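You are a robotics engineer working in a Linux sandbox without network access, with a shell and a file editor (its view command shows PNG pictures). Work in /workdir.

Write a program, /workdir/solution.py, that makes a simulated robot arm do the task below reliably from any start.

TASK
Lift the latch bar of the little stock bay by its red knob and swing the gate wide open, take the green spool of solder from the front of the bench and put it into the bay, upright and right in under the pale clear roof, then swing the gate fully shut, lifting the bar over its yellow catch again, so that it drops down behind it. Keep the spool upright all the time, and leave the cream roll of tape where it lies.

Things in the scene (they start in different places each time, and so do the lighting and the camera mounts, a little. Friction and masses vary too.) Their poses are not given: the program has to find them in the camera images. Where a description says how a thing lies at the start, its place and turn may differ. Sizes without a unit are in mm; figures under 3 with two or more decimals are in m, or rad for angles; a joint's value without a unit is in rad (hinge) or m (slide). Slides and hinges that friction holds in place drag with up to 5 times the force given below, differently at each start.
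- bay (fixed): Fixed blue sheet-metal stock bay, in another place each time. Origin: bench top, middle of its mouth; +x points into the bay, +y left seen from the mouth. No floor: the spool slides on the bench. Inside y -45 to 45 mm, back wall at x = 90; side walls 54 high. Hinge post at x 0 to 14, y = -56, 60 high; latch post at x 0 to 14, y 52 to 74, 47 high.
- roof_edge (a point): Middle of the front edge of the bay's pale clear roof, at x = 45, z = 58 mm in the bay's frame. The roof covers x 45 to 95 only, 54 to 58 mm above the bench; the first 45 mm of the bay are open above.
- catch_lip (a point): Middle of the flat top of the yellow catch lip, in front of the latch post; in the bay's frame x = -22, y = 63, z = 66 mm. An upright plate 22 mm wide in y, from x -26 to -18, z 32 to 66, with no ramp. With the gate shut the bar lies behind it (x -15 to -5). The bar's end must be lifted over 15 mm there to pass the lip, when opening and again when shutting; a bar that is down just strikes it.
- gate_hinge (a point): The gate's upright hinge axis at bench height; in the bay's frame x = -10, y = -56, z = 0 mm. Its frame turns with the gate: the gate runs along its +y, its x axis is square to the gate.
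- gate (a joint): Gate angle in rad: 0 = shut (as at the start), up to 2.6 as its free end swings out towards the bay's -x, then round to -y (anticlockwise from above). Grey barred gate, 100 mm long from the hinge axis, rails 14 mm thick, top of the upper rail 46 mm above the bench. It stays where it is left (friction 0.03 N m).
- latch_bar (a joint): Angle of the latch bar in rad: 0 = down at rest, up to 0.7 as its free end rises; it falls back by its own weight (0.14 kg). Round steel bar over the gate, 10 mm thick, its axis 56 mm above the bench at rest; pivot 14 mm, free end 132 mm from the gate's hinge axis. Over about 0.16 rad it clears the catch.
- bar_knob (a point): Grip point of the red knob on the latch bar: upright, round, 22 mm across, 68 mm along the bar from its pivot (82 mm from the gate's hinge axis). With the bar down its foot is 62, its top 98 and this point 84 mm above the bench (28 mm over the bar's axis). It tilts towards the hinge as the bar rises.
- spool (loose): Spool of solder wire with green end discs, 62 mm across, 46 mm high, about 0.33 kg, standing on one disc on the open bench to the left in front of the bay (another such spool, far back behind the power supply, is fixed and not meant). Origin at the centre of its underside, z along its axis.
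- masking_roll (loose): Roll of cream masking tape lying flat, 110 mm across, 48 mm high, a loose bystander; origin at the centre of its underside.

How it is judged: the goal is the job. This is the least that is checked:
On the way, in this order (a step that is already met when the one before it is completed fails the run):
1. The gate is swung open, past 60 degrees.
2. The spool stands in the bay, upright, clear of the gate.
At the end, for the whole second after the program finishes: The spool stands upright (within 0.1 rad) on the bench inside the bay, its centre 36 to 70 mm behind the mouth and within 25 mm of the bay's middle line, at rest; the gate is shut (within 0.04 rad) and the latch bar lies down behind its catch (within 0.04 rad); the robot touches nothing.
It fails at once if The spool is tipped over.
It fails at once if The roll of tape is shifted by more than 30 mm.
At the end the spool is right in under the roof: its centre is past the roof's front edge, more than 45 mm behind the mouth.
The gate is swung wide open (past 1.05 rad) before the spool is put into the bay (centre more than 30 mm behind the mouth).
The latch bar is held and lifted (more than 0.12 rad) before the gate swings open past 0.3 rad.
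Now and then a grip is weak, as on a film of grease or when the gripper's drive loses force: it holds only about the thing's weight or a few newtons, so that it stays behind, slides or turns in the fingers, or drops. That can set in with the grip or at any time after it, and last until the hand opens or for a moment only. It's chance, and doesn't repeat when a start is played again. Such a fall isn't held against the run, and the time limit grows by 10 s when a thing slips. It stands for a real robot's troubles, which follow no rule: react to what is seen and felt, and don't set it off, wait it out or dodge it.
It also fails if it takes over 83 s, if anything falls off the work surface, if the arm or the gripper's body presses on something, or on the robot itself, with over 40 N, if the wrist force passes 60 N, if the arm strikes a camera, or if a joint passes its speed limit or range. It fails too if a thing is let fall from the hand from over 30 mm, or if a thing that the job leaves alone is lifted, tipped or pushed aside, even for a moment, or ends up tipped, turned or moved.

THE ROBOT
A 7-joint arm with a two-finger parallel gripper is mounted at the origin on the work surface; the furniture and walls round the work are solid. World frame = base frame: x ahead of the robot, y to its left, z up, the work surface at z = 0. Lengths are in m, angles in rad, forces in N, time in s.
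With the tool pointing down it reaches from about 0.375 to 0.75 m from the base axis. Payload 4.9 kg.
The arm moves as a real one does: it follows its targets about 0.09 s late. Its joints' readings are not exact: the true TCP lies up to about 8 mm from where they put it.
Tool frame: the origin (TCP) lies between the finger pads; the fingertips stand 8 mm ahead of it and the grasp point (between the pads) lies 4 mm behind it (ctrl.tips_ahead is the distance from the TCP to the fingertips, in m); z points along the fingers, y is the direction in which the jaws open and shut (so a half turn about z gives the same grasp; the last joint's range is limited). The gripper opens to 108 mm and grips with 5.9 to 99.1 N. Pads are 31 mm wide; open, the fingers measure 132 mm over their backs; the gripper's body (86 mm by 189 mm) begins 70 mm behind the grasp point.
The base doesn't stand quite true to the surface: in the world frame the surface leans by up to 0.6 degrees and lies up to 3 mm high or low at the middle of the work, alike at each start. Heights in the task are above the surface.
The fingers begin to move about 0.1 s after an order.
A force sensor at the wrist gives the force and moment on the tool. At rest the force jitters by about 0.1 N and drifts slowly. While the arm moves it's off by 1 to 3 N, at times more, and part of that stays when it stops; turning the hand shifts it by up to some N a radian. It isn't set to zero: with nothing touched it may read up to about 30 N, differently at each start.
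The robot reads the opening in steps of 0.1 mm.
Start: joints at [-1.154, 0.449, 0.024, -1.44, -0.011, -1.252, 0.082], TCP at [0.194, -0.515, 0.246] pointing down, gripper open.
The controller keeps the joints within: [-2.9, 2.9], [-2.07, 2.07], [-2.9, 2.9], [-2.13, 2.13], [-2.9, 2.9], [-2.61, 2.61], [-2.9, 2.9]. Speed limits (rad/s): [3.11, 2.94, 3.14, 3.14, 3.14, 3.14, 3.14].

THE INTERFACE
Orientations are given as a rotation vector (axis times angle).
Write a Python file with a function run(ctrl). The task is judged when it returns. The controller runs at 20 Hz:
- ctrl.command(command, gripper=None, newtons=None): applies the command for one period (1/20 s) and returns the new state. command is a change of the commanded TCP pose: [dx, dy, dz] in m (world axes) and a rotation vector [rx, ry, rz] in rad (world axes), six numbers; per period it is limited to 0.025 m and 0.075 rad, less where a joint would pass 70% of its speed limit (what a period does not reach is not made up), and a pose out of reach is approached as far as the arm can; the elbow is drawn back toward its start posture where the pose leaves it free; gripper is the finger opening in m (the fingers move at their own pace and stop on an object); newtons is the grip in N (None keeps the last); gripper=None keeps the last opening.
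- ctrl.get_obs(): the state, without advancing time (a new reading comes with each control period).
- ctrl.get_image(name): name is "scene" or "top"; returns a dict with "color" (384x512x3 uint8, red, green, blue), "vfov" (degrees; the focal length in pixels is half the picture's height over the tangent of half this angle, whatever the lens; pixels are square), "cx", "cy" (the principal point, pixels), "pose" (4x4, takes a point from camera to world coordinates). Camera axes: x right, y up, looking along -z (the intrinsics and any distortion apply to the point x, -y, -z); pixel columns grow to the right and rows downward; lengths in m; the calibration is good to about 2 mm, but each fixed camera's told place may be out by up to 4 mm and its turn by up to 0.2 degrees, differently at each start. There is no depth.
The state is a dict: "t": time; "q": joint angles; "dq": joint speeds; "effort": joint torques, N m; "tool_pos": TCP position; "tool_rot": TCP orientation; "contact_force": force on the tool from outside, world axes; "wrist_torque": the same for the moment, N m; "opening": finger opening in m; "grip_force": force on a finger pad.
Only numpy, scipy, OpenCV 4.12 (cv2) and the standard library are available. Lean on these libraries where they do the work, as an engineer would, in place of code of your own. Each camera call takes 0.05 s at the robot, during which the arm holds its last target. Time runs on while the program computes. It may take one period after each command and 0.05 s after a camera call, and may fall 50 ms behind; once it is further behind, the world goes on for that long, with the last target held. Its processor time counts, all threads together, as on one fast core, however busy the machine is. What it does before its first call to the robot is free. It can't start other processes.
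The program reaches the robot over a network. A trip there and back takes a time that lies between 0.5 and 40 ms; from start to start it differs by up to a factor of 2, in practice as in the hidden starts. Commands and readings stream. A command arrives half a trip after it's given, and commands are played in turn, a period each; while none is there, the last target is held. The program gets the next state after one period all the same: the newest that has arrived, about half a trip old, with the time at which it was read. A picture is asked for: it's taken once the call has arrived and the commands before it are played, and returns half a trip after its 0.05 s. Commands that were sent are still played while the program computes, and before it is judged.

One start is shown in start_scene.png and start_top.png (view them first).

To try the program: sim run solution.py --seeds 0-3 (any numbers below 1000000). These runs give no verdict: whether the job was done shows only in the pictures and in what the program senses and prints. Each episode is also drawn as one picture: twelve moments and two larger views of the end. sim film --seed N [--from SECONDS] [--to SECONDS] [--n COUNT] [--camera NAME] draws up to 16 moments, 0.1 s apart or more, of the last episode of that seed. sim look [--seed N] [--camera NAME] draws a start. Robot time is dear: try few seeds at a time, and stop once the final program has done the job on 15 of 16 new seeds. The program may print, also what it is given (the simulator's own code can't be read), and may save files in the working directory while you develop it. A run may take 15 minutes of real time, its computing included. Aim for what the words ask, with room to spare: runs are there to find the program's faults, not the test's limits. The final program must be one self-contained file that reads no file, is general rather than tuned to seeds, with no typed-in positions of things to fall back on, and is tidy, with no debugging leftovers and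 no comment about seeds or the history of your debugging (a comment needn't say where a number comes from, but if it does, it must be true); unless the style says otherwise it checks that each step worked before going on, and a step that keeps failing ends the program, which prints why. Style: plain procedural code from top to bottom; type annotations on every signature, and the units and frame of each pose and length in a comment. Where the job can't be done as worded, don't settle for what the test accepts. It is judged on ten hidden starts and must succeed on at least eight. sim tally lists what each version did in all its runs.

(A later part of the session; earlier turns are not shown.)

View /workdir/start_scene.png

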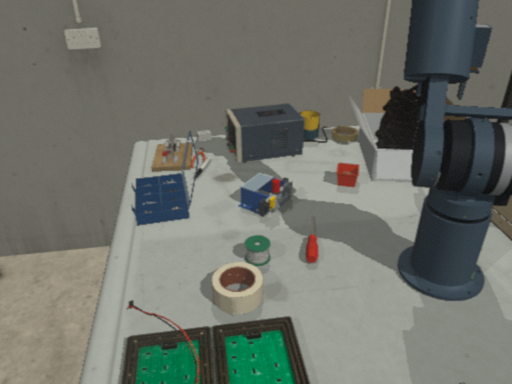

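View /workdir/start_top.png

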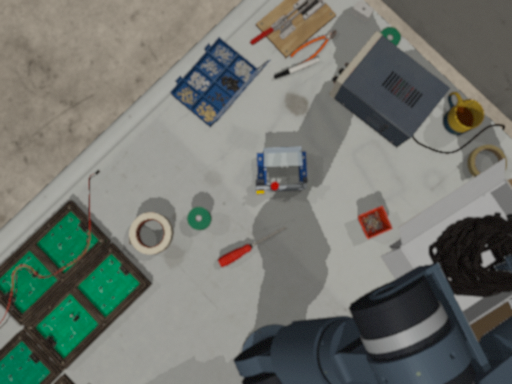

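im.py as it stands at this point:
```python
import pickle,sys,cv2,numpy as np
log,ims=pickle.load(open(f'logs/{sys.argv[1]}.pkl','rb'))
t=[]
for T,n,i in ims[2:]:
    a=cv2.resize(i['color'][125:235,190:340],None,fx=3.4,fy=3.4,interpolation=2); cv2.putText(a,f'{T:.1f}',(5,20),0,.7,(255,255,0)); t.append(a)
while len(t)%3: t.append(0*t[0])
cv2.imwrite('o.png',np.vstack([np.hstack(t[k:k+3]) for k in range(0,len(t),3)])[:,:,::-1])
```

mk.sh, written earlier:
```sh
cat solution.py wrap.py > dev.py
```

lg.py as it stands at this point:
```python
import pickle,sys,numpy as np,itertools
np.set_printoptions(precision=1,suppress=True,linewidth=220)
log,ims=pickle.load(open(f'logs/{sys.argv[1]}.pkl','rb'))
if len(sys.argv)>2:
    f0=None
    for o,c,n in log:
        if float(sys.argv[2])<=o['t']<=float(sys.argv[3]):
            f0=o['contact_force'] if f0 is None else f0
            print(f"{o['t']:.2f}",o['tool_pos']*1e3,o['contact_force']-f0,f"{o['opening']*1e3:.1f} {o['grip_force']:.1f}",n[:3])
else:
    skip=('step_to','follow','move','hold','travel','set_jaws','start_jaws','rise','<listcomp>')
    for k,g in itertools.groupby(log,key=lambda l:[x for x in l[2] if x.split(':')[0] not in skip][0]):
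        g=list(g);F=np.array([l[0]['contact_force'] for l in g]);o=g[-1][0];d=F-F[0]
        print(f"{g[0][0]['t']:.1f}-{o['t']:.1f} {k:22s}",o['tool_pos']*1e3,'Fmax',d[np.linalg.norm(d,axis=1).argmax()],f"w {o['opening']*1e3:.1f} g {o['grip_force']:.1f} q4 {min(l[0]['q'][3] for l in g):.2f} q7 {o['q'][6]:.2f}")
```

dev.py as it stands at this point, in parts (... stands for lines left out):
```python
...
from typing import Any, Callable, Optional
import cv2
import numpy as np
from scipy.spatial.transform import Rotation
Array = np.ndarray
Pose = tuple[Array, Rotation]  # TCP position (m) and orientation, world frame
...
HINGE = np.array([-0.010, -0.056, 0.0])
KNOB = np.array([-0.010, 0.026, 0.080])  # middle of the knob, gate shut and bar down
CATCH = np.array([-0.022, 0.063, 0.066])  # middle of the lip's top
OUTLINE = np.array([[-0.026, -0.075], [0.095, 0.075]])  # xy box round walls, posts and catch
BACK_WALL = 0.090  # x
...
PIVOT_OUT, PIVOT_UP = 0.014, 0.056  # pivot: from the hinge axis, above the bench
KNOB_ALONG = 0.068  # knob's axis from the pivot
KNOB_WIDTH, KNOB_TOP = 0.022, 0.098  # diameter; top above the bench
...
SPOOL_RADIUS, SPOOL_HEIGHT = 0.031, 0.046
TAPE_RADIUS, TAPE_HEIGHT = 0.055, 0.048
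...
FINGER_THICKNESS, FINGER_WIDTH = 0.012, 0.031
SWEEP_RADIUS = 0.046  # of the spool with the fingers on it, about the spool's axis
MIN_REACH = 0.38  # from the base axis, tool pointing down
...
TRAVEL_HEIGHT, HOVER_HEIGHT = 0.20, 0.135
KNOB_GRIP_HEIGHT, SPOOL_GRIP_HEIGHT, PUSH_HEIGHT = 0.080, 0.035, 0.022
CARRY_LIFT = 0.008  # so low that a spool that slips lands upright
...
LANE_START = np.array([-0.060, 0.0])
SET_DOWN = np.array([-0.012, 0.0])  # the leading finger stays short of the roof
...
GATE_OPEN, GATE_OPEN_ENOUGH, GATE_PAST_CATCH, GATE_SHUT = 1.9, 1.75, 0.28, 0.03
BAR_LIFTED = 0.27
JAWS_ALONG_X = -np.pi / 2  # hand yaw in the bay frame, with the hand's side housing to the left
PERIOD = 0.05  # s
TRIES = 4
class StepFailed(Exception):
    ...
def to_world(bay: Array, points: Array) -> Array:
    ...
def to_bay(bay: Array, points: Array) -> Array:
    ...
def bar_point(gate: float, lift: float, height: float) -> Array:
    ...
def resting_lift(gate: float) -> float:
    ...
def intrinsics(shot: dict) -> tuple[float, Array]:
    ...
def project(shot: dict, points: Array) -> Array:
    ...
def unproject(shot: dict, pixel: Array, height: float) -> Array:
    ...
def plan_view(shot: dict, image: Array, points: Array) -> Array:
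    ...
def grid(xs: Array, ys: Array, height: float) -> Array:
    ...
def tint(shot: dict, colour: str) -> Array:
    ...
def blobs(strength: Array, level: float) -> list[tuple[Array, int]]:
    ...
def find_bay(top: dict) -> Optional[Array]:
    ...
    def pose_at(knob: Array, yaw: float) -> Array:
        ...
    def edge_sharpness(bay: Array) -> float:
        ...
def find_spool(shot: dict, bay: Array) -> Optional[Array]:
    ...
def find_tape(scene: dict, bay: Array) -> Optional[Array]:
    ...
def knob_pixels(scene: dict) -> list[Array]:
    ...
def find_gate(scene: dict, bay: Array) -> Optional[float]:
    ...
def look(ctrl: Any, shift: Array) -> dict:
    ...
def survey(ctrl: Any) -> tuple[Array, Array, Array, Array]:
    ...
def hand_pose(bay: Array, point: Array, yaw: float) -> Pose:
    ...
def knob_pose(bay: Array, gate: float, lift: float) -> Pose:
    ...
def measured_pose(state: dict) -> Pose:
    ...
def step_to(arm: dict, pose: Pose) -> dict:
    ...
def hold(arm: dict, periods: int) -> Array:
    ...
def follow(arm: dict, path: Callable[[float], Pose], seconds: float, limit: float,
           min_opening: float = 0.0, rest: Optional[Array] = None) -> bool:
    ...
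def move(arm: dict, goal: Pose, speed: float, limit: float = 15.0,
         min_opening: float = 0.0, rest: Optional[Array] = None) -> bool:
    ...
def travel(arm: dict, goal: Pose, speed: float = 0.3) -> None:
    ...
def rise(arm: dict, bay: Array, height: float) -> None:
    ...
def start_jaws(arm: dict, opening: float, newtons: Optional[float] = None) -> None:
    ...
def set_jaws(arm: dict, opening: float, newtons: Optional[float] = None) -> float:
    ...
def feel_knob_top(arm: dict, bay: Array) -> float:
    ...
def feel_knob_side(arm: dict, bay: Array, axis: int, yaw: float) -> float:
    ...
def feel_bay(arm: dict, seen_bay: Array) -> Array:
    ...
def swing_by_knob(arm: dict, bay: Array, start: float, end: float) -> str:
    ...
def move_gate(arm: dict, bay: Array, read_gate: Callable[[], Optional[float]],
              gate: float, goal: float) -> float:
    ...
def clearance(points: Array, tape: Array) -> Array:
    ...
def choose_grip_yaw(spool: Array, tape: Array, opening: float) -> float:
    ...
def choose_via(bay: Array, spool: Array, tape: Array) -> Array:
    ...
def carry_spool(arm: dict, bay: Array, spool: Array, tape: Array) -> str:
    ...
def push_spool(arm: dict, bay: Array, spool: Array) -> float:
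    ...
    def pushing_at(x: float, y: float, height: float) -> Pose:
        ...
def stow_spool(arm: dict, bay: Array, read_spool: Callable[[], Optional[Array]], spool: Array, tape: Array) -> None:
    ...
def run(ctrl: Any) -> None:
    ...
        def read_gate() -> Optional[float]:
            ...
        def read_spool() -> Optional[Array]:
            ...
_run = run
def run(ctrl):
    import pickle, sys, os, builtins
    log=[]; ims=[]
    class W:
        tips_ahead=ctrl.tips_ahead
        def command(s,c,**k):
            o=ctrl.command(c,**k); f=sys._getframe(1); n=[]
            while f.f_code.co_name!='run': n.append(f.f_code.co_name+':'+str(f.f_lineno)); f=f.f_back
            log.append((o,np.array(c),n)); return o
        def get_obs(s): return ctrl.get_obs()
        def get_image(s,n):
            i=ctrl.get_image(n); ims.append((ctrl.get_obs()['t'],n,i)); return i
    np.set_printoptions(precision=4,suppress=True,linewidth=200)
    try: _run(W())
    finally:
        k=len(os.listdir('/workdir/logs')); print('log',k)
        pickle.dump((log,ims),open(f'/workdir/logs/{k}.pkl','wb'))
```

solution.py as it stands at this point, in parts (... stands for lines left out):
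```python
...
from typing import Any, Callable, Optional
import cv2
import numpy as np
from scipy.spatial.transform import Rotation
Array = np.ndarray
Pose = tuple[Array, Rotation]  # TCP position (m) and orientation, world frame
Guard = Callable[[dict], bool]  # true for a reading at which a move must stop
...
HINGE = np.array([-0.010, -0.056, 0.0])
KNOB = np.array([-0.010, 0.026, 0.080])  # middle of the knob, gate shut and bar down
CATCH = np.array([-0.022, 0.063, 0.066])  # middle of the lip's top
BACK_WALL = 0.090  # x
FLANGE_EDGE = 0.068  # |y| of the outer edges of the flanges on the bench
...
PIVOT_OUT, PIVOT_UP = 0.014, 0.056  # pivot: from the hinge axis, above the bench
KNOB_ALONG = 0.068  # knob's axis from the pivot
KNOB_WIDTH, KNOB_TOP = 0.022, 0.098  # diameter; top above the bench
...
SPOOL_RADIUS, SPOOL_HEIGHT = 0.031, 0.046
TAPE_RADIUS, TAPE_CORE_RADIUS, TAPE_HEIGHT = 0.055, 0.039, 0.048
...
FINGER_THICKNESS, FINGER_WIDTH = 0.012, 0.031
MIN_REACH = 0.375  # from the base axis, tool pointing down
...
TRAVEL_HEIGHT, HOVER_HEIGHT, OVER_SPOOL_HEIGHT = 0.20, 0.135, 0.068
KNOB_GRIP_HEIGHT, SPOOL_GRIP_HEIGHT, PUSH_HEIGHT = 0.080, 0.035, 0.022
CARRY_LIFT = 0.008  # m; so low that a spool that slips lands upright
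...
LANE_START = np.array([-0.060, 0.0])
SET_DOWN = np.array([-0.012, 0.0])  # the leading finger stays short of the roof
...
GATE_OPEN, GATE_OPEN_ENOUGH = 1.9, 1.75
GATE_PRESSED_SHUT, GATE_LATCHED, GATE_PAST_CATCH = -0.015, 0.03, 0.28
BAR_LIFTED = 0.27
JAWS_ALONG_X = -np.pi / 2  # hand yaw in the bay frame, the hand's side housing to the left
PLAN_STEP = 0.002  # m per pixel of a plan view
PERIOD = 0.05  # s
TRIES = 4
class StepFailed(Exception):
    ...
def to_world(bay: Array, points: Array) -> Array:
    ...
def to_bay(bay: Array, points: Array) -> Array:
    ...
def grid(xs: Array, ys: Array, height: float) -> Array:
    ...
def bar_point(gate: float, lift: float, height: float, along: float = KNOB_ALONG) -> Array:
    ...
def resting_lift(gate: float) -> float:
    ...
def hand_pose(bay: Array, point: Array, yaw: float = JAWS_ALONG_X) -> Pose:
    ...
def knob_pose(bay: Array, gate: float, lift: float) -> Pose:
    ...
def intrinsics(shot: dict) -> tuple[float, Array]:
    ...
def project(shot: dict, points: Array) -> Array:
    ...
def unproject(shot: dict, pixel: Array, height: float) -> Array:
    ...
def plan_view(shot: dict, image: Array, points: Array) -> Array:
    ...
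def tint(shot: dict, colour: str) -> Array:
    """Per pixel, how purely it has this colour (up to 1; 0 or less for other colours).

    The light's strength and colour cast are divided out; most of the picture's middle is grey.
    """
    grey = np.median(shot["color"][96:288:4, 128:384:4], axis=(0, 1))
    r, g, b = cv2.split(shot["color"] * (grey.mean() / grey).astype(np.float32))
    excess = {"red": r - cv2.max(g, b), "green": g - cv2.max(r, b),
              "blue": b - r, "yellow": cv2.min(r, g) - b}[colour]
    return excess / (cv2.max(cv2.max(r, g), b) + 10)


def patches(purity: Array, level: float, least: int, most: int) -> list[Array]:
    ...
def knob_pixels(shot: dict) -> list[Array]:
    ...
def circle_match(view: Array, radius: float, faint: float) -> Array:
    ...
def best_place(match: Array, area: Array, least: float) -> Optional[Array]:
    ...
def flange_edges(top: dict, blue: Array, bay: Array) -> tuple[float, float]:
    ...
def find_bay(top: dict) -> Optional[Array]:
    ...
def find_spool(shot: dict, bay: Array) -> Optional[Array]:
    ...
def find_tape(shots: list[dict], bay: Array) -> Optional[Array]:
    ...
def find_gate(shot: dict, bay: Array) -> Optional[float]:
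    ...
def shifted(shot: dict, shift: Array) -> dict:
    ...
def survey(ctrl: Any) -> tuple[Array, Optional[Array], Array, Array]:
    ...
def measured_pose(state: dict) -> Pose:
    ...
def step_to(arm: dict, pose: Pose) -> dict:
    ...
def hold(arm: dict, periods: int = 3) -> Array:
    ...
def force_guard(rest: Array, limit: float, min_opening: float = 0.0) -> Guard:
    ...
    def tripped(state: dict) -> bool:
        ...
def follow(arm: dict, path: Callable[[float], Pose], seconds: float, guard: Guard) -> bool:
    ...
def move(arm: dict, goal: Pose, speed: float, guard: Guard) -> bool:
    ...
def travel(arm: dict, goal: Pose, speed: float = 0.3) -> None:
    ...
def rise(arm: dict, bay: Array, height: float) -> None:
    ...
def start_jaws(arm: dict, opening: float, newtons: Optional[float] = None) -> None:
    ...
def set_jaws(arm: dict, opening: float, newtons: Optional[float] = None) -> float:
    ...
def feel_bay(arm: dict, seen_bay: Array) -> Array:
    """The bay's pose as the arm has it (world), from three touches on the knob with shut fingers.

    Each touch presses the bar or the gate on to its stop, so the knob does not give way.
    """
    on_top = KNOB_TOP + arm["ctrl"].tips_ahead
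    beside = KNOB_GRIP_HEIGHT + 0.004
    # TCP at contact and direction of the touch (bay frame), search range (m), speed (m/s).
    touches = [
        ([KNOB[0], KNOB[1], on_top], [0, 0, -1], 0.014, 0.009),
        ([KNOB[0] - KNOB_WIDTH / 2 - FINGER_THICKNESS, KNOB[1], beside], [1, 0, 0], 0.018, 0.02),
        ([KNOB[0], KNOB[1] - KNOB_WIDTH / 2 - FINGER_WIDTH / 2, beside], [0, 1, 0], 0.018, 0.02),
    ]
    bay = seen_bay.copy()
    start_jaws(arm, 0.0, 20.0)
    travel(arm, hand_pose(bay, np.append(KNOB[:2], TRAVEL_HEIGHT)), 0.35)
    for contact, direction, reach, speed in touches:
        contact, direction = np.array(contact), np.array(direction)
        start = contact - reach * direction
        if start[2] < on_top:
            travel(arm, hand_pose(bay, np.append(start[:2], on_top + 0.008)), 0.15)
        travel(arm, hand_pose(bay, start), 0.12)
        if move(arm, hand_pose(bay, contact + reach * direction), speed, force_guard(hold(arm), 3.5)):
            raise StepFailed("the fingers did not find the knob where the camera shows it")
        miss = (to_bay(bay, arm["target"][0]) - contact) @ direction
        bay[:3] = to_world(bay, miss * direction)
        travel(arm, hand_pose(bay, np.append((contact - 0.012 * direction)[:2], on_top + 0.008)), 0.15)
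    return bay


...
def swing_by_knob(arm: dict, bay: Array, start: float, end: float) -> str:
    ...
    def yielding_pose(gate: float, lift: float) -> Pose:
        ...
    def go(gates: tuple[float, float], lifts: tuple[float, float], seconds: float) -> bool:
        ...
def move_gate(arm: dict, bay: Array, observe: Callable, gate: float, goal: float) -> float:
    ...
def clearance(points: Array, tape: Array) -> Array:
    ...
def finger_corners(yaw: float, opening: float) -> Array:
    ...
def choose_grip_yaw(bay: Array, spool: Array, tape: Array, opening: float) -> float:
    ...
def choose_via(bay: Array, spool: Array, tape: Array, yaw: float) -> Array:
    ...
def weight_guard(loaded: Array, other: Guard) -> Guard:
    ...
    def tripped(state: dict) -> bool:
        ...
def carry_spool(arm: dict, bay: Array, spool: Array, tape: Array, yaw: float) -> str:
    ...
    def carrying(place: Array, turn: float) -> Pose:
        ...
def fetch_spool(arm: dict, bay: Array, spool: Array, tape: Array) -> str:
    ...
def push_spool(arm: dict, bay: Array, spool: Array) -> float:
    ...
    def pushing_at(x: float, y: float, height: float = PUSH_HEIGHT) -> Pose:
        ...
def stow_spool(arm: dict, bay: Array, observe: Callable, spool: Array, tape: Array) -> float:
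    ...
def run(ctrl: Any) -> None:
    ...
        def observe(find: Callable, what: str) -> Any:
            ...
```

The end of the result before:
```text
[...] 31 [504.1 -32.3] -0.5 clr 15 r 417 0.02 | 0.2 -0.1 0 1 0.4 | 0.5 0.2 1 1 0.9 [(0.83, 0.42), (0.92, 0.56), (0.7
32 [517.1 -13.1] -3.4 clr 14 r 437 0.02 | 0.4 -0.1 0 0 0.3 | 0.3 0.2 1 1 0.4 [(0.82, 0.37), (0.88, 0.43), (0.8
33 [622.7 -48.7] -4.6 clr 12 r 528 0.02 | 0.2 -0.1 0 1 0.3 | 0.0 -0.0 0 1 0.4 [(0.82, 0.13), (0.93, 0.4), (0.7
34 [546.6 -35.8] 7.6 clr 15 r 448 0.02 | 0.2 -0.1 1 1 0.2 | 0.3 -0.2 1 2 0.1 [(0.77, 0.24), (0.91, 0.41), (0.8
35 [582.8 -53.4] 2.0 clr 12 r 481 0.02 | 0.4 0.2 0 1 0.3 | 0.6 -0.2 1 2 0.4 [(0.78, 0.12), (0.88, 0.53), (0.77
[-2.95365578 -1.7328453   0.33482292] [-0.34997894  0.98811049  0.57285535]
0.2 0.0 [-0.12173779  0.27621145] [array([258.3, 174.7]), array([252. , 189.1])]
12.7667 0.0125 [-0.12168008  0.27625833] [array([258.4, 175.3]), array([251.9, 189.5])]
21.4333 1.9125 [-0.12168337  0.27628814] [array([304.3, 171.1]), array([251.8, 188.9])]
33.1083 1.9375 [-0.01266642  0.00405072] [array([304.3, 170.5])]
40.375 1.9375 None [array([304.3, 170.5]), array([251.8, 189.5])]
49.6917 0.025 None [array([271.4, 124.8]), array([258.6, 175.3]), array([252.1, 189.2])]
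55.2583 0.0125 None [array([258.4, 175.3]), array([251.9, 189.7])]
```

```bash
cd /workdir; sed -i 's/"red": r - cv2.max(g, b)/"red": r - cv2.max(2 * g - b, b)/; s/area, 0.55)/area, 0.45)/' solution.py; python3 t5.py | grep -c None; sh mk.sh; sim run dev.py --seeds 1-4
```

```text
1
seed 1: ran (53.91 s, 0.07 s of it while the program computed)
  peaks (forces smoothed over 0.04 s; joint_speed as a share of its limit): {'wrist_N': 13.7, 'joint_speed': 0.44}
  printed:
     . find_spool [-47.9188 151.3987]
     . feel_bay (array([ 0.7584, -9.515 ,  1.4909]), array([ 0.4918, -0.0661,  0.    ,  0.1348]))
    gate open at 1.88 rad
     . find_spool [-11.9932  -3.8553]
    spool under the roof, 59 mm behind the mouth
    gate shut at 0.00 rad, bar down behind its catch
    log 3
seed 2: ran (62.23 s, 0.13 s of it while the program computed)
  peaks (forces smoothed over 0.04 s; joint_speed as a share of its limit): {'wrist_N': 11.99, 'joint_speed': 0.42}
  printed:
     . find_spool [-103.64    248.8534]
     . feel_bay (array([-6.4204, -7.1145,  0.938 ]), array([ 0.5611,  0.0325,  0.    , -0.1283]))
    gate open at 1.91 rad
    the spool slipped or met something on the way
     . find_spool [-91.9865 165.9596]
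     . find_spool [-11.344  -4.178]
    spool under the roof, 60 mm behind the mouth
    gate shut at 0.00 rad, bar down behind its catch
    log 6
seed 3: ran (54.36 s, 0.08 s of it while the program computed)
  peaks (forces smoothed over 0.04 s; joint_speed as a share of its limit): {'wrist_N': 10.47, 'joint_speed': 0.42}
  printed:
     . find_spool [-37.7318 150.7372]
     . feel_bay (array([-1.8752, -2.779 ,  1.3826]), array([ 0.5745, -0.0448,  0.    ,  0.0219]))
    gate open at 1.90 rad
     . find_spool [-11.6414  -3.1963]
    spool under the roof, 60 mm behind the mouth
    gate shut at 0.01 rad, bar down behind its catch
    log 5
seed 4: ran (55.97 s, 0.07 s of it while the program computed)
  peaks (forces smoothed over 0.04 s; joint_speed as a share of its limit): {'wrist_N': 11.55, 'joint_speed': 0.43}
  printed:
     . find_spool [-120.8304  273.5996]
     . feel_bay (array([ 3.1938, -6.1139,  1.3966]), array([ 0.5056, -0.0193,  0.    , -0.1272]))
    gate open at 1.89 rad
     . find_spool [-13.3462  -0.2333]
    spool under the roof, 59 mm behind the mouth
    gate shut at 0.01 rad, bar down behind its catch
    log 4
seed 1 drawn, picture: /workdir/pics/film_44_1.png
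seed 2 drawn, picture: /workdir/pics/film_44_2.png
seed 3 drawn, picture: /workdir/pics/film_44_3.png
seed 4 drawn, picture: /workdir/pics/film_44_4.png
4 run
```

```bash
cd /workdir; sed -i "s/'<listcomp>'/'<listcomp>','<genexpr>','go'/" lg.py; python3 lg.py 6; python3 lg.py 6 27 33 | cut -c1-58 | awk 'NR%2'; python3 im.py 6
```

View /workdir/pics/film_44_2.png

```text
0.3-0.3 feel_bay:377           [ 194.1 -514.4  246. ] Fmax [0. 0. 0.] w 107.6 g 0.0 q4 -1.44 q7 0.08
0.3-2.6 feel_bay:378           [553.3  61.1 199.3] Fmax [-1.  -2.4 -0.1] w 0.4 g 0.0 q4 -1.82 q7 1.94
2.6-3.6 feel_bay:384           [554.2  59.3 120.2] Fmax [ 0.4 -1.3  0.2] w 0.4 g 0.0 q4 -1.61 q7 1.93
3.7-5.8 feel_bay:385           [554.5  59.4 106.9] Fmax [-1.7  1.6 13.4] w 0.4 g 0.4 q4 -1.61 q7 1.91
5.8-6.2 feel_bay:389           [554.7  59.4 115.5] Fmax [-0.2 -0.1 -0.5] w 0.4 g 0.0 q4 -1.61 q7 1.90
6.3-6.9 feel_bay:383           [514.3  65.  116.3] Fmax [-1.3 -0.3 -0.5] w 0.4 g 0.0 q4 -1.72 q7 1.91
6.9-7.5 feel_bay:384           [513.4  64.5  84.8] Fmax [-0.2 -0.3 -1. ] w 0.4 g 0.0 q4 -1.75 q7 1.90
7.6-8.8 feel_bay:385           [526.7  62.5  85.3] Fmax [-5.7  2.1  4.8] w 0.4 g 0.0 q4 -1.75 q7 1.89
8.8-9.4 feel_bay:389           [515.3  64.9 116.7] Fmax [-0.4  0.4 -0.7] w 0.4 g 0.0 q4 -1.71 q7 1.89
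9.4-10.1 feel_bay:383           [543.1  15.1 114.9] Fmax [ 0.5 -1.5 -0.1] w 0.4 g 0.0 q4 -1.71 q7 1.80
10.2-10.8 feel_bay:384           [543.   15.9  84.8] Fmax [ 0.2 -0.2  1. ] w 0.4 g 0.0 q4 -1.66 q7 1.80
10.8-11.9 feel_bay:385           [544.8  26.5  85.6] Fmax [ 0.3 -9.2  0.6] w 0.4 g 0.0 q4 -1.66 q7 1.82
12.0-12.5 feel_bay:389           [543.8  13.9 116.3] Fmax [ 0.   0.8 -1.1] w 0.4 g 0.0 q4 -1.66 q7 1.79
12.6-12.6 move_gate:434          [543.6  13.9 116.2] Fmax [0. 0. 0.] w 0.4 g 0.0 q4 -1.64 q7 1.79
12.6-13.1 move_gate:435          [548.6  54.5 136.7] Fmax [0.3 2.  0.8] w 51.6 g 0.0 q4 -1.64 q7 1.87
13.1-13.2 move_gate:436          [548.2  54.  136.8] Fmax [-0.1  0.2  0.1] w 55.4 g 0.0 q4 -1.59 q7 1.87
13.2-14.5 move_gate:437          [547.8  52.2  82.5] Fmax [0.6 0.1 0.8] w 56.0 g 0.0 q4 -1.64 q7 1.87
14.5-14.6 swing_by_knob:400      [548.   52.2  81.3] Fmax [0.1 0.2 0.5] w 56.0 g 0.0 q4 -1.64 q7 1.87
14.7-15.2 swing_by_knob:401      [548.1  52.3  81.3] Fmax [-0.2 -0.1  0.3] w 21.7 g 16.0 q4 -1.64 q7 1.87
15.2-16.1 swing_by_knob:418      [546.8  43.5  98.1] Fmax [-2.6  4.2  0.1] w 21.7 g 16.0 q4 -1.68 q7 1.56
16.2-19.6 swing_by_knob:423      [466.1 -41.8  99. ] Fmax [ 3.3 -7.3 -5. ] w 21.7 g 16.1 q4 -1.70 q7 0.02
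19.7-20.7 swing_by_knob:425      [458.  -45.5  83.4] Fmax [-3.9  0.5  5.6] w 21.7 g 16.0 q4 -1.94 q7 -0.11
20.7-21.2 move_gate:441          [457.6 -45.6  82.8] Fmax [-1.3 -5.1  2.9] w 55.6 g 0.0 q4 -1.95 q7 -0.13
21.2-21.9 move_gate:442          [458.4 -45.4 146.8] Fmax [ 0.1 -0.3 -1.6] w 56.0 g 0.0 q4 -1.94 q7 -0.17
22.0-22.0 fetch_spool:539        [457.6 -45.4 146.5] Fmax [0. 0. 0.] w 56.0 g 0.0 q4 -1.86 q7 -0.17
22.0-23.5 fetch_spool:540        [482.4 286.3 135.4] Fmax [-0.1  3.   0.1] w 86.0 g 0.0 q4 -1.86 q7 0.18
23.5-24.3 fetch_spool:541        [483.2 284.7  68.9] Fmax [1.1 0.3 1.1] w 86.0 g 0.0 q4 -1.66 q7 0.17
24.3-25.6 fetch_spool:542        [483.6 285.2  37. ] Fmax [-0.3 -0.1 -0.7] w 86.0 g 0.0 q4 -1.66 q7 0.14
25.6-25.8 carry_spool:514        [483.2 284.9  36.2] Fmax [-0.1 -0.3  0.1] w 86.0 g 0.0 q4 -1.66 q7 0.13
25.8-26.2 carry_spool:515        [483.8 285.3  36.4] Fmax [-2.1  3.4  1.7] w 60.9 g 35.0 q4 -1.66 q7 0.13
26.3-26.7 carry_spool:518        [483.7 285.3  43.2] Fmax [ 0.4  0.1 -4.5] w 60.9 g 35.0 q4 -1.66 q7 0.12
26.7-26.9 carry_spool:519        [483.8 285.3  44.8] Fmax [0.3 0.  0.1] w 60.9 g 35.0 q4 -1.65 q7 0.12
27.0-28.3 carry_spool:523        [483.4 196.9  45.6] Fmax [0.1 1.2 4.7] w 60.3 g 35.0 q4 -1.78 q7 -0.05
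28.3-28.9 fetch_spool:546        [482.4 198.8  44.7] Fmax [-2.4 -1.3 11.6] w 60.3 g 35.0 q4 -1.77 q7 -0.06
29.0-29.2 fetch_spool:547        [482.4 198.6  45.1] Fmax [0.2 0.1 3.5] w 73.0 g 0.0 q4 -1.77 q7 -0.06
29.3-30.1 fetch_spool:550        [483.1 199.2 137.2] Fmax [-0.6 -0.5  1.4] w 74.0 g 0.0 q4 -1.77 q7 -0.06
30.2-30.2 fetch_spool:539        [482.5 198.8 136.8] Fmax [0. 0. 0.] w 74.0 g 0.0 q4 -1.69 q7 -0.06
30.2-30.7 fetch_spool:540        [484.6 201.4 136. ] Fmax [-0.1  0.3 -0.5] w 86.0 g 0.0 q4 -1.69 q7 0.07
30.7-31.5 fetch_spool:541        [484.1 201.3  68.9] Fmax [-0.1 -0.2  1.3] w 86.0 g 0.0 q4 -1.73 q7 0.07
31.5-32.8 fetch_spool:542        [484.6 201.4  37.1] Fmax [0.5 0.5 0.6] w 86.0 g 0.0 q4 -1.75 q7 0.07
32.8-33.0 carry_spool:514        [484.7 201.4  36.3] Fmax [ 0.2 -0.3  0.3] w 86.0 g 0.0 q4 -1.75 q7 0.07
33.0-33.4 carry_spool:515        [484.7 201.6  36.3] Fmax [-2.   4.   2.6] w 60.9 g 35.0 q4 -1.75 q7 0.07
33.5-33.9 carry_spool:518        [484.4 201.7  43.3] Fmax [-0.3 -0.6 -5.2] w 60.9 g 35.0 q4 -1.75 q7 0.07
33.9-34.1 carry_spool:519        [484.6 201.7  44.5] Fmax [-0.1  0.2 -0.3] w 60.9 g 35.0 q4 -1.75 q7 0.07
34.2-36.4 carry_spool:523        [494.5  34.1  44.3] Fmax [-0.9  0.8  0.6] w 60.9 g 35.0 q4 -1.86 q7 -0.25
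36.4-38.3 carry_spool:526        [495.1  33.   44.1] Fmax [0.4 1.6 0.3] w 60.9 g 35.0 q4 -1.83 q7 1.45
38.4-39.7 carry_spool:527        [541.7  26.8  44.2] Fmax [-0.8 -0.2 -0.1] w 60.9 g 35.0 q4 -1.72 q7 1.61
39.8-41.2 fetch_spool:546        [542.9  26.5  37.9] Fmax [-2.1  1.2  9.8] w 60.9 g 35.0 q4 -1.65 q7 1.69
41.3-41.5 fetch_spool:547        [543.   26.4  38.2] Fmax [ 0.2 -0.   3.1] w 73.2 g 0.0 q4 -1.65 q7 1.70
41.6-42.4 fetch_spool:550        [543.4  26.6 137.2] Fmax [-0.5  0.4 -2. ] w 74.0 g 0.0 q4 -1.65 q7 1.75
42.5-42.5 push_spool:566         [543.3  26.7 136.9] Fmax [0. 0. 0.] w 74.0 g 0.0 q4 -1.58 q7 1.75
42.6-43.5 push_spool:567         [488.2  29.3  69.7] Fmax [-1.1 -0.2 -0.6] w 0.4 g 0.0 q4 -1.81 q7 1.76
43.5-43.6 push_spool:568         [488.5  30.1  69.4] Fmax [-0.   0.1 -0.1] w 0.4 g 0.0 q4 -1.81 q7 1.76
43.6-45.1 push_spool:569         [488.1  29.5  24.1] Fmax [-0.4 -0.4 -0.7] w 0.4 g 0.0 q4 -1.85 q7 1.77
45.1-46.4 push_spool:570         [522.1  29.3  23.3] Fmax [-1.7  0.3  1.4] w 0.4 g 0.4 q4 -1.85 q7 1.78
46.4-47.2 push_spool:571         [522.9  29.3  23.4] Fmax [ 0.1 -0.  -1.5] w 79.7 g 0.3 q4 -1.75 q7 1.79
47.3-48.6 push_spool:572         [532.1  27.9  23.4] Fmax [-5.7  1.6  9. ] w 79.9 g 0.9 q4 -1.75 q7 1.79
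48.7-49.1 push_spool:576         [526.2  28.7  24.1] Fmax [ 1.4 -0.8 -0.4] w 79.9 g 0.0 q4 -1.75 q7 1.80
49.2-50.1 push_spool:577         [526.5  28.9 137.2] Fmax [ 0.3 -0.7  1.6] w 79.9 g 0.0 q4 -1.75 q7 1.81
50.1-50.1 move_gate:434          [526.2  29.  137.1] Fmax [0. 0. 0.] w 79.9 g 0.0 q4 -1.66 q7 1.81
50.2-52.0 move_gate:435          [457.4 -46.8 136.1] Fmax [-0.   1.2 -0.1] w 56.0 g 0.0 q4 -1.93 q7 -0.11
52.0-52.1 move_gate:436          [456.9 -47.  136.3] Fmax [ 0.1 -0.2 -0.1] w 56.0 g 0.0 q4 -1.93 q7 -0.12
52.1-53.4 move_gate:437          [457.2 -46.4  82.5] Fmax [-1.1 -0.2 -0.2] w 56.0 g 0.0 q4 -1.95 q7 -0.16
53.4-53.5 swing_by_knob:400      [456.6 -46.4  81.1] Fmax [-0.4 -0.2 -0.1] w 56.0 g 0.0 q4 -1.95 q7 -0.17
53.6-54.1 swing_by_knob:401      [457.6 -46.4  81.4] Fmax [-0.7  0.8  1.2] w 21.7 g 16.0 q4 -1.95 q7 -0.19
54.1-55.0 swing_by_knob:418      [465.5 -44.7  97.4] Fmax [ 2.3 -0.8 -3.7] w 21.7 g 16.0 q4 -1.94 q7 -0.13
55.1-58.6 swing_by_knob:423      [546.9  43.3  98.3] Fmax [ 4.  -1.  -6.7] w 21.7 g 16.0 q4 -1.65 q7 1.42
58.6-59.6 swing_by_knob:425      [548.3  51.5  83.1] Fmax [-1.1  2.9  2.3] w 21.7 g 16.0 q4 -1.62 q7 1.74
59.7-60.1 move_gate:441          [549.7  50.8  82.7] Fmax [ 5.6 -0.8 -0.7] w 55.6 g 0.0 q4 -1.61 q7 1.76
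60.2-60.8 move_gate:442          [549.7  51.  147.1] Fmax [0.2 0.1 1.6] w 56.0 g 0.0 q4 -1.61 q7 1.80
27.02 [483.9 285.3  44.9] [0. 0. 0.] 60.9 35.0 ['step_to:2
27.12 [483.8 283.9  44.6] [ 0.3  1.1 -0.1] 60.9 35.0 ['ste
27.23 [483.  278.2  43.8] [ 0.7  0.6 -0.9] 60.9 35.0 ['ste
27.32 [483.  268.4  43.9] [ 0.2  0.5 -0.1] 60.9 35.0 ['ste
27.43 [483.3 257.9  44.4] [-0.5  0.1  0.2] 60.9 35.0 ['ste
27.52 [483.3 248.   44.6] [0.2 0.  0.1] 60.9 35.0 ['step_t
27.62 [483.1 238.3  44.6] [ 0.3 -0.2  0.3] 60.8 35.0 ['ste
27.73 [483.  228.6  44.6] [0.4 0.7 1.3] 60.3 35.0 ['step_t
27.82 [482.9 218.9  44.6] [-0.3  0.2  1.7] 60.3 35.0 ['ste
27.93 [482.7 209.1  44.6] [0.2 1.  2.5] 60.3 35.0 ['step_t
28.02 [482.6 199.3  44.6] [0.3 0.8 3.8] 60.3 35.0 ['step_t
28.12 [482.4 189.5  44.7] [ 0.  -0.9  3.3] 60.3 35.0 ['ste
28.23 [482.9 191.9  45.5] [ 0.9 -0.6  0.9] 60.3 35.0 ['hol
28.32 [483.1 199.5  45.4] [0.2 0.9 0.5] 60.3 35.0 ['hold:2
28.43 [482.  200.2  45. ] [0.2 0.3 0.2] 60.3 35.0 ['hold:2
28.52 [482.3 199.4  45. ] [ 0.4 -0.1  0.1] 60.3 35.0 ['ste
28.62 [482.5 199.   45. ] [ 0.5 -0.   0.2] 60.3 35.0 ['ste
28.73 [482.4 198.9  44.6] [-0.9 -0.3  9.8] 60.3 35.0 ['ste
28.82 [482.5 198.9  44.6] [-0.2  0.5  7.1] 60.3 35.0 ['hol
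28.93 [482.4 198.8  44.7] [0.4 0.1 0.2] 60.3 35.0 ['hold:2
29.02 [482.3 198.6  44.7] [ 0.3 -0.   0.1] 60.3 35.0 ['set
29.12 [482.3 198.6  44.9] [ 0.4 -0.1  3.4] 66.6 0.0 ['set_
29.23 [482.4 198.6  45.1] [ 0.3 -0.3  3.6] 73.0 0.0 ['set_
29.32 [482.5 198.7  45.4] [0.6 0.  2.8] 73.9 0.0 ['step_to
29.43 [482.  198.5  48.7] [ 0.6 -0.1  2.2] 74.0 0.0 ['step
29.52 [481.8 198.4  59.3] [0.7 0.4 2.5] 74.0 0.0 ['step_to
29.62 [482.4 198.7  76.6] [ 0.5 -1.1  3.1] 74.0 0.0 ['step
29.73 [482.9 198.9  95.7] [0.3 0.8 4.1] 74.0 0.0 ['step_to
29.82 [483.  199.1 114. ] [0.1 0.2 2.8] 74.0 0.0 ['step_to
29.93 [483.4 199.3 128.9] [-0.1 -1.   4. ] 74.0 0.0 ['step
30.02 [483.4 199.3 136.4] [ 0.1 -0.3  4.2] 74.0 0.0 ['hold
30.19 [482.5 198.8 136.8] [0.1 0.1 3.3] 74.0 0.0 ['start_j
30.29 [482.4 198.6 136.3] [0.3 0.1 3.2] 75.4 0.0 ['step_to
30.39 [482.7 199.  136.3] [ 0.1 -0.1  3.2] 84.0 0.0 ['step
30.49 [483.6 199.9 136.5] [ 0.1 -0.2  3.5] 85.7 0.0 ['step
30.59 [484.5 200.8 136.3] [0.6 0.1 3.2] 86.0 0.0 ['step_to
30.69 [484.6 201.4 136. ] [0.  0.1 3.3] 86.0 0.0 ['hold:29
30.79 [484.5 201.4 136. ] [0.1 0.1 3.3] 86.0 0.0 ['step_to
30.89 [485.4 202.  134. ] [ 0.3 -0.1  4.3] 86.0 0.0 ['step
30.99 [485.5 202.  125.3] [ 0.3 -0.3  4.4] 86.0 0.0 ['step
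31.09 [484.9 201.7 111. ] [-0.1 -0.2  3.7] 86.0 0.0 ['step
31.19 [484.5 201.5  95.5] [ 0.4 -0.4  3.3] 86.0 0.0 ['step
31.29 [484.2 201.3  81.3] [ 0.4 -0.4  2.8] 86.0 0.0 ['step
31.39 [483.9 201.2  71.9] [0.2 0.1 2.6] 86.0 0.0 ['step_to
31.49 [484.1 201.3  68.9] [0.2 0.  2.9] 86.0 0.0 ['hold:29
31.59 [484.6 201.5  69. ] [ 0.3 -0.   3.1] 86.0 0.0 ['hold
31.69 [484.7 201.7  69.4] [0.2 0.1 3.6] 86.0 0.0 ['step_to
31.79 [484.9 201.9  69.1] [ 0.3 -0.   3.6] 86.0 0.0 ['step
31.89 [485.2 202.   67.6] [0.3 0.3 3.7] 86.0 0.0 ['step_to
31.99 [485.  201.9  64.1] [0.4 0.1 3.2] 86.0 0.0 ['step_to
32.09 [484.7 201.7  60.1] [ 0.1 -0.2  3.3] 86.0 0.0 ['step
32.19 [484.6 201.6  56.4] [0.5 0.4 3.2] 86.0 0.0 ['step_to
32.29 [484.6 201.6  52.9] [0.5 0.1 3.4] 86.0 0.0 ['step_to
32.39 [484.7 201.6  49.4] [0.2 0.4 3.4] 86.0 0.0 ['step_to
32.49 [484.7 201.5  46. ] [ 0.1 -0.   3.5] 86.0 0.0 ['step
32.59 [484.7 201.5  42.5] [ 0.1 -0.2  3.6] 86.0 0.0 ['step
32.69 [484.7 201.5  39.3] [0.2 0.  3.2] 86.0 0.0 ['step_to
32.79 [484.6 201.4  37.1] [0.4 0.  3.3] 86.0 0.0 ['step_to
32.89 [484.7 201.4  36.3] [0.2 0.1 3.3] 86.0 0.0 ['hold:29
32.99 [484.7 201.4  36.3] [0.3 0.1 3.5] 86.0 0.0 ['hold:29
```

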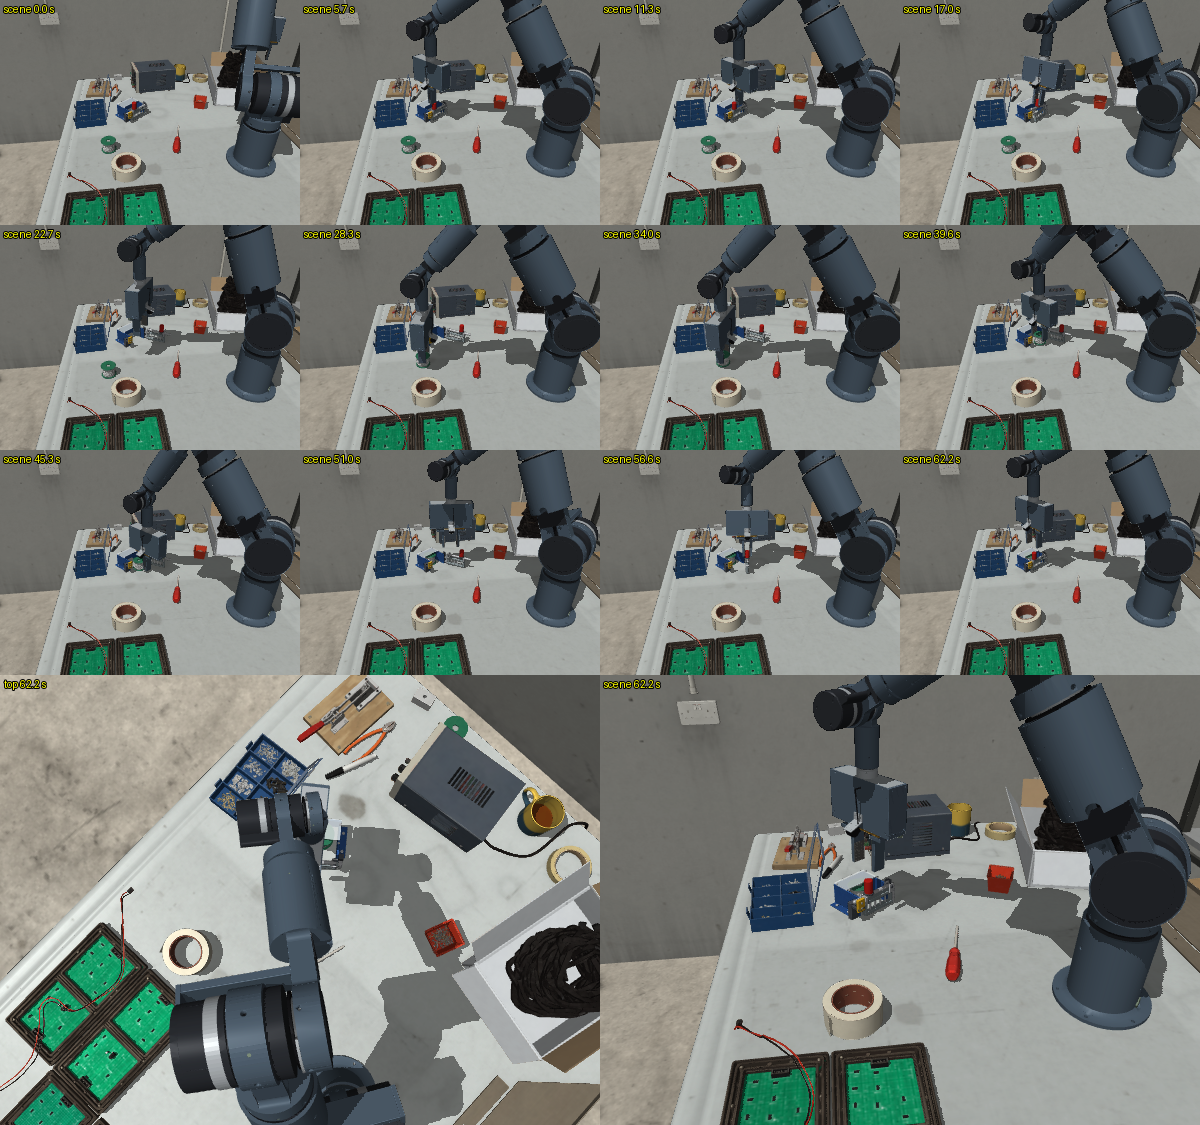

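```bash
cd /workdir; sed -i 's/0\], 0.018, 0.02)/0], 0.022, 0.02)/' solution.py; grep -n "0.022, 0.02" solution.py; sh mk.sh
python3 - <<'E'
s=open('dev.py').read()
# bar dropped: jaws slacken for 0.5 s early in the first opening swing and midway in the first shutting swing
a=s.replace("            o=ctrl.command(c,**k);","""            if sys._getframe(1).f_code.co_name=='step_to' and sys._getframe(3).f_code.co_name=='go':
                cnt[0]+=1
                key=sys._getframe(4).f_locals['end']>1; cnt[1+key]+=1; m=cnt[1+key]-(14 if key else 45)
                if m==0: k=dict(gripper=.026)
                if m==10: k=dict(gripper=0.)
            o=ctrl.command(c,**k);""").replace("log=[]; ims=[]","log=[]; ims=[]; cnt=[0,0,0]")
open('inj_a.py','w').write(a)
b=s.replace("i=ctrl.get_image(n);","i=ctrl.get_image(n); i=dict(i,color=i['color']*0+120) if n=='scene' and ctrl.get_obs()['t']>5 else i;")
open('inj_b.py','w').write(b)
E
sim run inj_a.py --seeds 26; sim run inj_b.py --seeds 25; python3 lg.py 7 | grep -v feel_bay
```

```text
373:        ([KNOB[0] - KNOB_WIDTH / 2 - FINGER_THICKNESS, KNOB[1], beside], [1, 0, 0], 0.022, 0.02),
374:        ([KNOB[0], KNOB[1] - KNOB_WIDTH / 2 - FINGER_WIDTH / 2, beside], [0, 1, 0], 0.022, 0.02),
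seed 26: ran (68.24 s, 0.12 s of it while the program computed)
  peaks (forces smoothed over 0.04 s; joint_speed as a share of its limit): {'wrist_N': 16.7, 'joint_speed': 0.41}
  printed:
     . find_spool [-128.8221  280.496 ]
     . feel_bay (array([ 1.4443, -8.8028,  0.9331]), array([ 0.6191, -0.0209,  0.    ,  0.0495]))
    the gate was blocked or the knob slipped: the gate stands at 0.03 rad
    gate open at 1.95 rad
     . find_spool [-11.7026  -6.4018]
    spool under the roof, 60 mm behind the mouth
    the gate was blocked or the knob slipped: the gate stands at 0.20 rad
    gate shut at 0.01 rad, bar down behind its catch
    log 7
seed 26 drawn, picture: /workdir/pics/film_45_26.png
1 run
seed 25: ran (69.41 s, 0.07 s of it while the program computed)
  peaks (forces smoothed over 0.04 s; joint_speed as a share of its limit): {'wrist_N': 17.95, 'joint_speed': 0.45}
  printed:
     . find_spool [-42.203  207.7405]
     . feel_bay (array([-0.6085, -3.6214,  1.1173]), array([ 0.4599, -0.0441,  0.    , -0.0392]))
    gate open at 1.93 rad
     . find_spool None
     . find_spool [-14.0777  -3.9458]
    spool under the roof, 60 mm behind the mouth
    gate shut at 0.00 rad, bar down behind its catch
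    log 8
seed 25 drawn, picture: /workdir/pics/film_46_25.png
1 run
13.3-13.3 move_gate:434          [611.5 -43.3 116.2] Fmax [0. 0. 0.] w 0.4 g 0.0 q4 -1.41 q7 1.54
13.3-13.8 move_gate:435          [610.1  -2.1 137.4] Fmax [0.3 1.5 0.8] w 51.6 g 0.0 q4 -1.41 q7 1.60
13.8-13.9 move_gate:436          [609.8  -2.4 137.4] Fmax [0.4 0.3 0. ] w 55.4 g 0.0 q4 -1.40 q7 1.61
13.9-15.2 move_gate:437          [609.   -4.4  82.4] Fmax [-0.5 -0.3  0.6] w 56.0 g 0.0 q4 -1.46 q7 1.61
15.2-15.3 swing_by_knob:400      [609.2  -4.5  81.2] Fmax [-0.   0.   0.4] w 56.0 g 0.0 q4 -1.46 q7 1.61
15.4-15.9 swing_by_knob:401      [609.2  -4.5  81.3] Fmax [-0.5  0.  -0.1] w 21.7 g 16.0 q4 -1.46 q7 1.61
15.9-16.9 swing_by_knob:418      [610.1 -14.7  98.8] Fmax [ 1.1 -3.5 -1.9] w 25.9 g 0.0 q4 -1.46 q7 1.38
16.9-17.6 swing_by_knob:423      [608.  -12.9  99. ] Fmax [16.5  1.8 -8.1] w 21.3 g 16.0 q4 -1.40 q7 1.31
17.6-18.1 move_gate:441          [607.5 -12.7  99.3] Fmax [-4.2  1.5  3. ] w 55.6 g 0.0 q4 -1.40 q7 1.31
18.1-18.6 move_gate:442          [608.5 -13.1 147.5] Fmax [ 0.  -0.1 -1.3] w 56.0 g 0.0 q4 -1.40 q7 1.33
18.8-18.8 move_gate:434          [607.9 -12.9 147.1] Fmax [0. 0. 0.] w 56.0 g 0.0 q4 -1.35 q7 1.33
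18.8-19.5 move_gate:435          [607.4  -2.4 136.5] Fmax [-0.3  1.4 -0.1] w 56.0 g 0.0 q4 -1.41 q7 1.59
19.5-19.6 move_gate:436          [607.4  -4.9 136.5] Fmax [-0.2 -0.2 -0.1] w 56.0 g 0.0 q4 -1.41 q7 1.59
19.6-20.9 move_gate:437          [607.   -4.6  82.4] Fmax [-0.6  0.4  0.4] w 56.0 g 0.0 q4 -1.46 q7 1.59
20.9-21.0 swing_by_knob:400      [607.2  -4.6  81.3] Fmax [-0.  -0.   0.3] w 56.0 g 0.0 q4 -1.46 q7 1.58
21.1-21.6 swing_by_knob:401      [607.3  -4.6  81.3] Fmax [ 1.2 -0.2 -0.9] w 21.7 g 16.0 q4 -1.46 q7 1.58
21.6-22.5 swing_by_knob:418      [607.8 -13.6  98.4] Fmax [-1.7  4.   0.8] w 21.7 g 16.0 q4 -1.46 q7 1.35
22.6-25.9 swing_by_knob:423      [ 545.3 -112.    98.2] Fmax [ 1.  -5.4 -4. ] w 21.7 g 16.1 q4 -1.44 q7 -0.21
26.0-27.0 swing_by_knob:425      [ 538.5 -116.4   83.7] Fmax [ 2.1 -0.6 -3.2] w 21.7 g 16.0 q4 -1.68 q7 -0.37
27.0-27.5 move_gate:441          [ 537.9 -116.4   82.7] Fmax [-2.1 -2.1  4.7] w 55.6 g 0.0 q4 -1.69 q7 -0.40
27.5-28.2 move_gate:442          [ 538.7 -116.5  146.8] Fmax [ 0.8 -0.8  1.9] w 56.0 g 0.0 q4 -1.68 q7 -0.44
28.3-28.3 fetch_spool:539        [ 537.9 -116.4  146.6] Fmax [0. 0. 0.] w 56.0 g 0.0 q4 -1.60 q7 -0.44
28.3-29.9 fetch_spool:540        [476.8 245.2 136.1] Fmax [-0.6  1.8  0.1] w 86.0 g 0.0 q4 -1.74 q7 0.16
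29.9-30.7 fetch_spool:541        [477.6 243.3  68.9] Fmax [-0.2 -0.6  1.4] w 86.0 g 0.0 q4 -1.73 q7 0.15
30.7-32.0 fetch_spool:542        [477.9 243.8  37. ] Fmax [ 0.2  0.3 -0.6] w 86.0 g 0.0 q4 -1.74 q7 0.13
32.0-32.2 carry_spool:514        [477.5 243.5  36.2] Fmax [-0.1 -0.1 -0.1] w 86.0 g 0.0 q4 -1.74 q7 0.13
32.2-32.6 carry_spool:515        [478.  243.9  36.4] Fmax [-0.8 -0.3  1.4] w 60.6 g 35.0 q4 -1.74 q7 0.12
32.7-33.1 carry_spool:518        [478.  243.8  43.1] Fmax [ 0.4 -0.4 -6.1] w 60.6 g 35.0 q4 -1.73 q7 0.11
33.1-33.3 carry_spool:519        [478.1 243.9  44.7] Fmax [ 0.1 -0.1 -0.3] w 60.6 g 35.0 q4 -1.73 q7 0.11
33.4-36.8 carry_spool:523        [559.6 -31.7  44.1] Fmax [-0.6  0.9  0.7] w 60.6 g 35.0 q4 -1.76 q7 -0.43
36.8-38.7 carry_spool:526        [560.6 -32.8  44.2] Fmax [-1.   0.9 -0.6] w 60.6 g 35.0 q4 -1.64 q7 1.23
38.7-40.1 carry_spool:527        [607.5 -30.6  44.1] Fmax [ 0.8 -0.7 -0.1] w 60.6 g 35.0 q4 -1.54 q7 1.40
40.1-41.5 fetch_spool:546        [608.8 -30.8  38.2] Fmax [-1.3  0.9  7.2] w 60.6 g 35.0 q4 -1.44 q7 1.47
41.6-41.8 fetch_spool:547        [608.9 -30.9  38.8] Fmax [-0.4  0.3  4.3] w 73.0 g 0.0 q4 -1.44 q7 1.48
41.9-42.7 fetch_spool:550        [609.3 -30.8 137.3] Fmax [ 0.5 -0.2  2. ] w 74.0 g 0.0 q4 -1.45 q7 1.51
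42.8-42.8 push_spool:566         [609.1 -30.7 136.9] Fmax [0. 0. 0.] w 74.0 g 0.0 q4 -1.37 q7 1.51
42.9-43.8 push_spool:567         [554.1 -39.8  69.8] Fmax [-1.1 -0.1 -0.5] w 0.4 g 0.0 q4 -1.62 q7 1.48
43.8-43.9 push_spool:568         [554.4 -39.8  69.5] Fmax [0.1 0.1 0.1] w 0.4 g 0.0 q4 -1.62 q7 1.49
43.9-45.4 push_spool:569         [554.1 -39.6  24.1] Fmax [ 0.   0.4 -0.5] w 0.4 g 0.0 q4 -1.66 q7 1.50
45.4-46.6 push_spool:570         [587.7 -31.7  23.2] Fmax [-1.8 -0.2  1.4] w 0.4 g 0.5 q4 -1.66 q7 1.53
46.7-47.5 push_spool:571         [588.6 -31.5  23.3] Fmax [ 0.2  0.2 -1.1] w 79.7 g 0.4 q4 -1.55 q7 1.54
47.5-48.9 push_spool:572         [597.9 -31.2  23.3] Fmax [-6.6  0.4  8.6] w 79.9 g 1.2 q4 -1.55 q7 1.55
49.0-49.4 push_spool:576         [592.2 -31.9  24.2] Fmax [ 2.3 -0.8 -1.4] w 79.9 g 0.0 q4 -1.54 q7 1.55
49.5-50.4 push_spool:577         [592.6 -31.1 137.2] Fmax [-0.5  0.3 -1.5] w 79.9 g 0.0 q4 -1.54 q7 1.55
50.4-50.4 move_gate:434          [592.3 -31.2 137.2] Fmax [0. 0. 0.] w 79.9 g 0.0 q4 -1.46 q7 1.55
50.5-52.3 move_gate:435          [ 538.4 -120.8  135.8] Fmax [ 1.  -0.1  0.7] w 56.0 g 0.0 q4 -1.68 q7 -0.40
52.4-52.4 move_gate:436          [ 538.1 -121.1  136.2] Fmax [ 0.1  0.2 -0. ] w 56.0 g 0.0 q4 -1.68 q7 -0.41
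52.5-53.7 move_gate:437          [ 538.5 -120.4   82.4] Fmax [ 0.3 -0.4  1. ] w 56.0 g 0.0 q4 -1.69 q7 -0.46
53.8-53.9 swing_by_knob:400      [ 537.9 -120.3   80.9] Fmax [ 0.  -0.   0.4] w 56.0 g 0.0 q4 -1.69 q7 -0.47
53.9-54.4 swing_by_knob:401      [ 538.7 -120.4   81.4] Fmax [-2.9  1.3  0.4] w 21.7 g 16.0 q4 -1.69 q7 -0.49
54.5-55.4 swing_by_knob:418      [ 546.1 -116.9   97.6] Fmax [-1.9 -2.6  3.2] w 21.7 g 16.0 q4 -1.68 q7 -0.38
55.4-58.6 swing_by_knob:423      [595.9 -15.5  98.6] Fmax [-13.2  -1.8   1.1] w 21.3 g 16.0 q4 -1.39 q7 1.13
58.6-59.1 move_gate:441          [596.5 -15.3  99.2] Fmax [3.7 2.2 3.9] w 55.6 g 0.0 q4 -1.35 q7 1.14
59.1-59.7 move_gate:442          [597.  -15.5 147.6] Fmax [-0.2  0.2  1.8] w 56.0 g 0.0 q4 -1.35 q7 1.18
59.8-59.8 move_gate:434          [596.9 -15.4 147.4] Fmax [0. 0. 0.] w 56.0 g 0.0 q4 -1.31 q7 1.19
59.9-60.5 move_gate:435          [593.   -5.8 136. ] Fmax [-0.8  1.3 -0.7] w 56.0 g 0.0 q4 -1.44 q7 1.36
60.6-60.6 move_gate:436          [593.1  -8.2 136. ] Fmax [-0.1 -0.   0.2] w 56.0 g 0.0 q4 -1.44 q7 1.36
60.7-61.9 move_gate:437          [592.9  -6.9  82.4] Fmax [-0.5  0.6  0.3] w 56.0 g 0.0 q4 -1.50 q7 1.37
62.0-62.1 swing_by_knob:400      [593.   -6.9  81.2] Fmax [ 0.  -0.2  0.2] w 56.0 g 0.0 q4 -1.50 q7 1.37
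62.1-62.6 swing_by_knob:401      [593.1  -6.9  81.3] Fmax [ 0.2 -0.1 -1. ] w 21.7 g 16.0 q4 -1.50 q7 1.38
62.7-63.6 swing_by_knob:418      [595.2 -15.6  98.4] Fmax [-1.3  5.1  2. ] w 21.7 g 16.0 q4 -1.50 q7 1.18
63.6-64.6 swing_by_knob:423      [609.7 -13.3  98.5] Fmax [-2.7 -4.5 -2.8] w 21.7 g 16.0 q4 -1.38 q7 1.34
64.6-65.6 swing_by_knob:425      [609.5  -5.3  83.7] Fmax [-1.1 -4.8 -2.3] w 21.7 g 16.0 q4 -1.44 q7 1.57
65.7-66.1 move_gate:441          [611.4  -5.2  82.8] Fmax [6.4 3.1 2.9] w 55.6 g 0.0 q4 -1.44 q7 1.58
66.2-66.8 move_gate:442          [611.1  -5.3 147.1] Fmax [ 0.3 -0.2  1.7] w 56.0 g 0.0 q4 -1.44 q7 1.59
```

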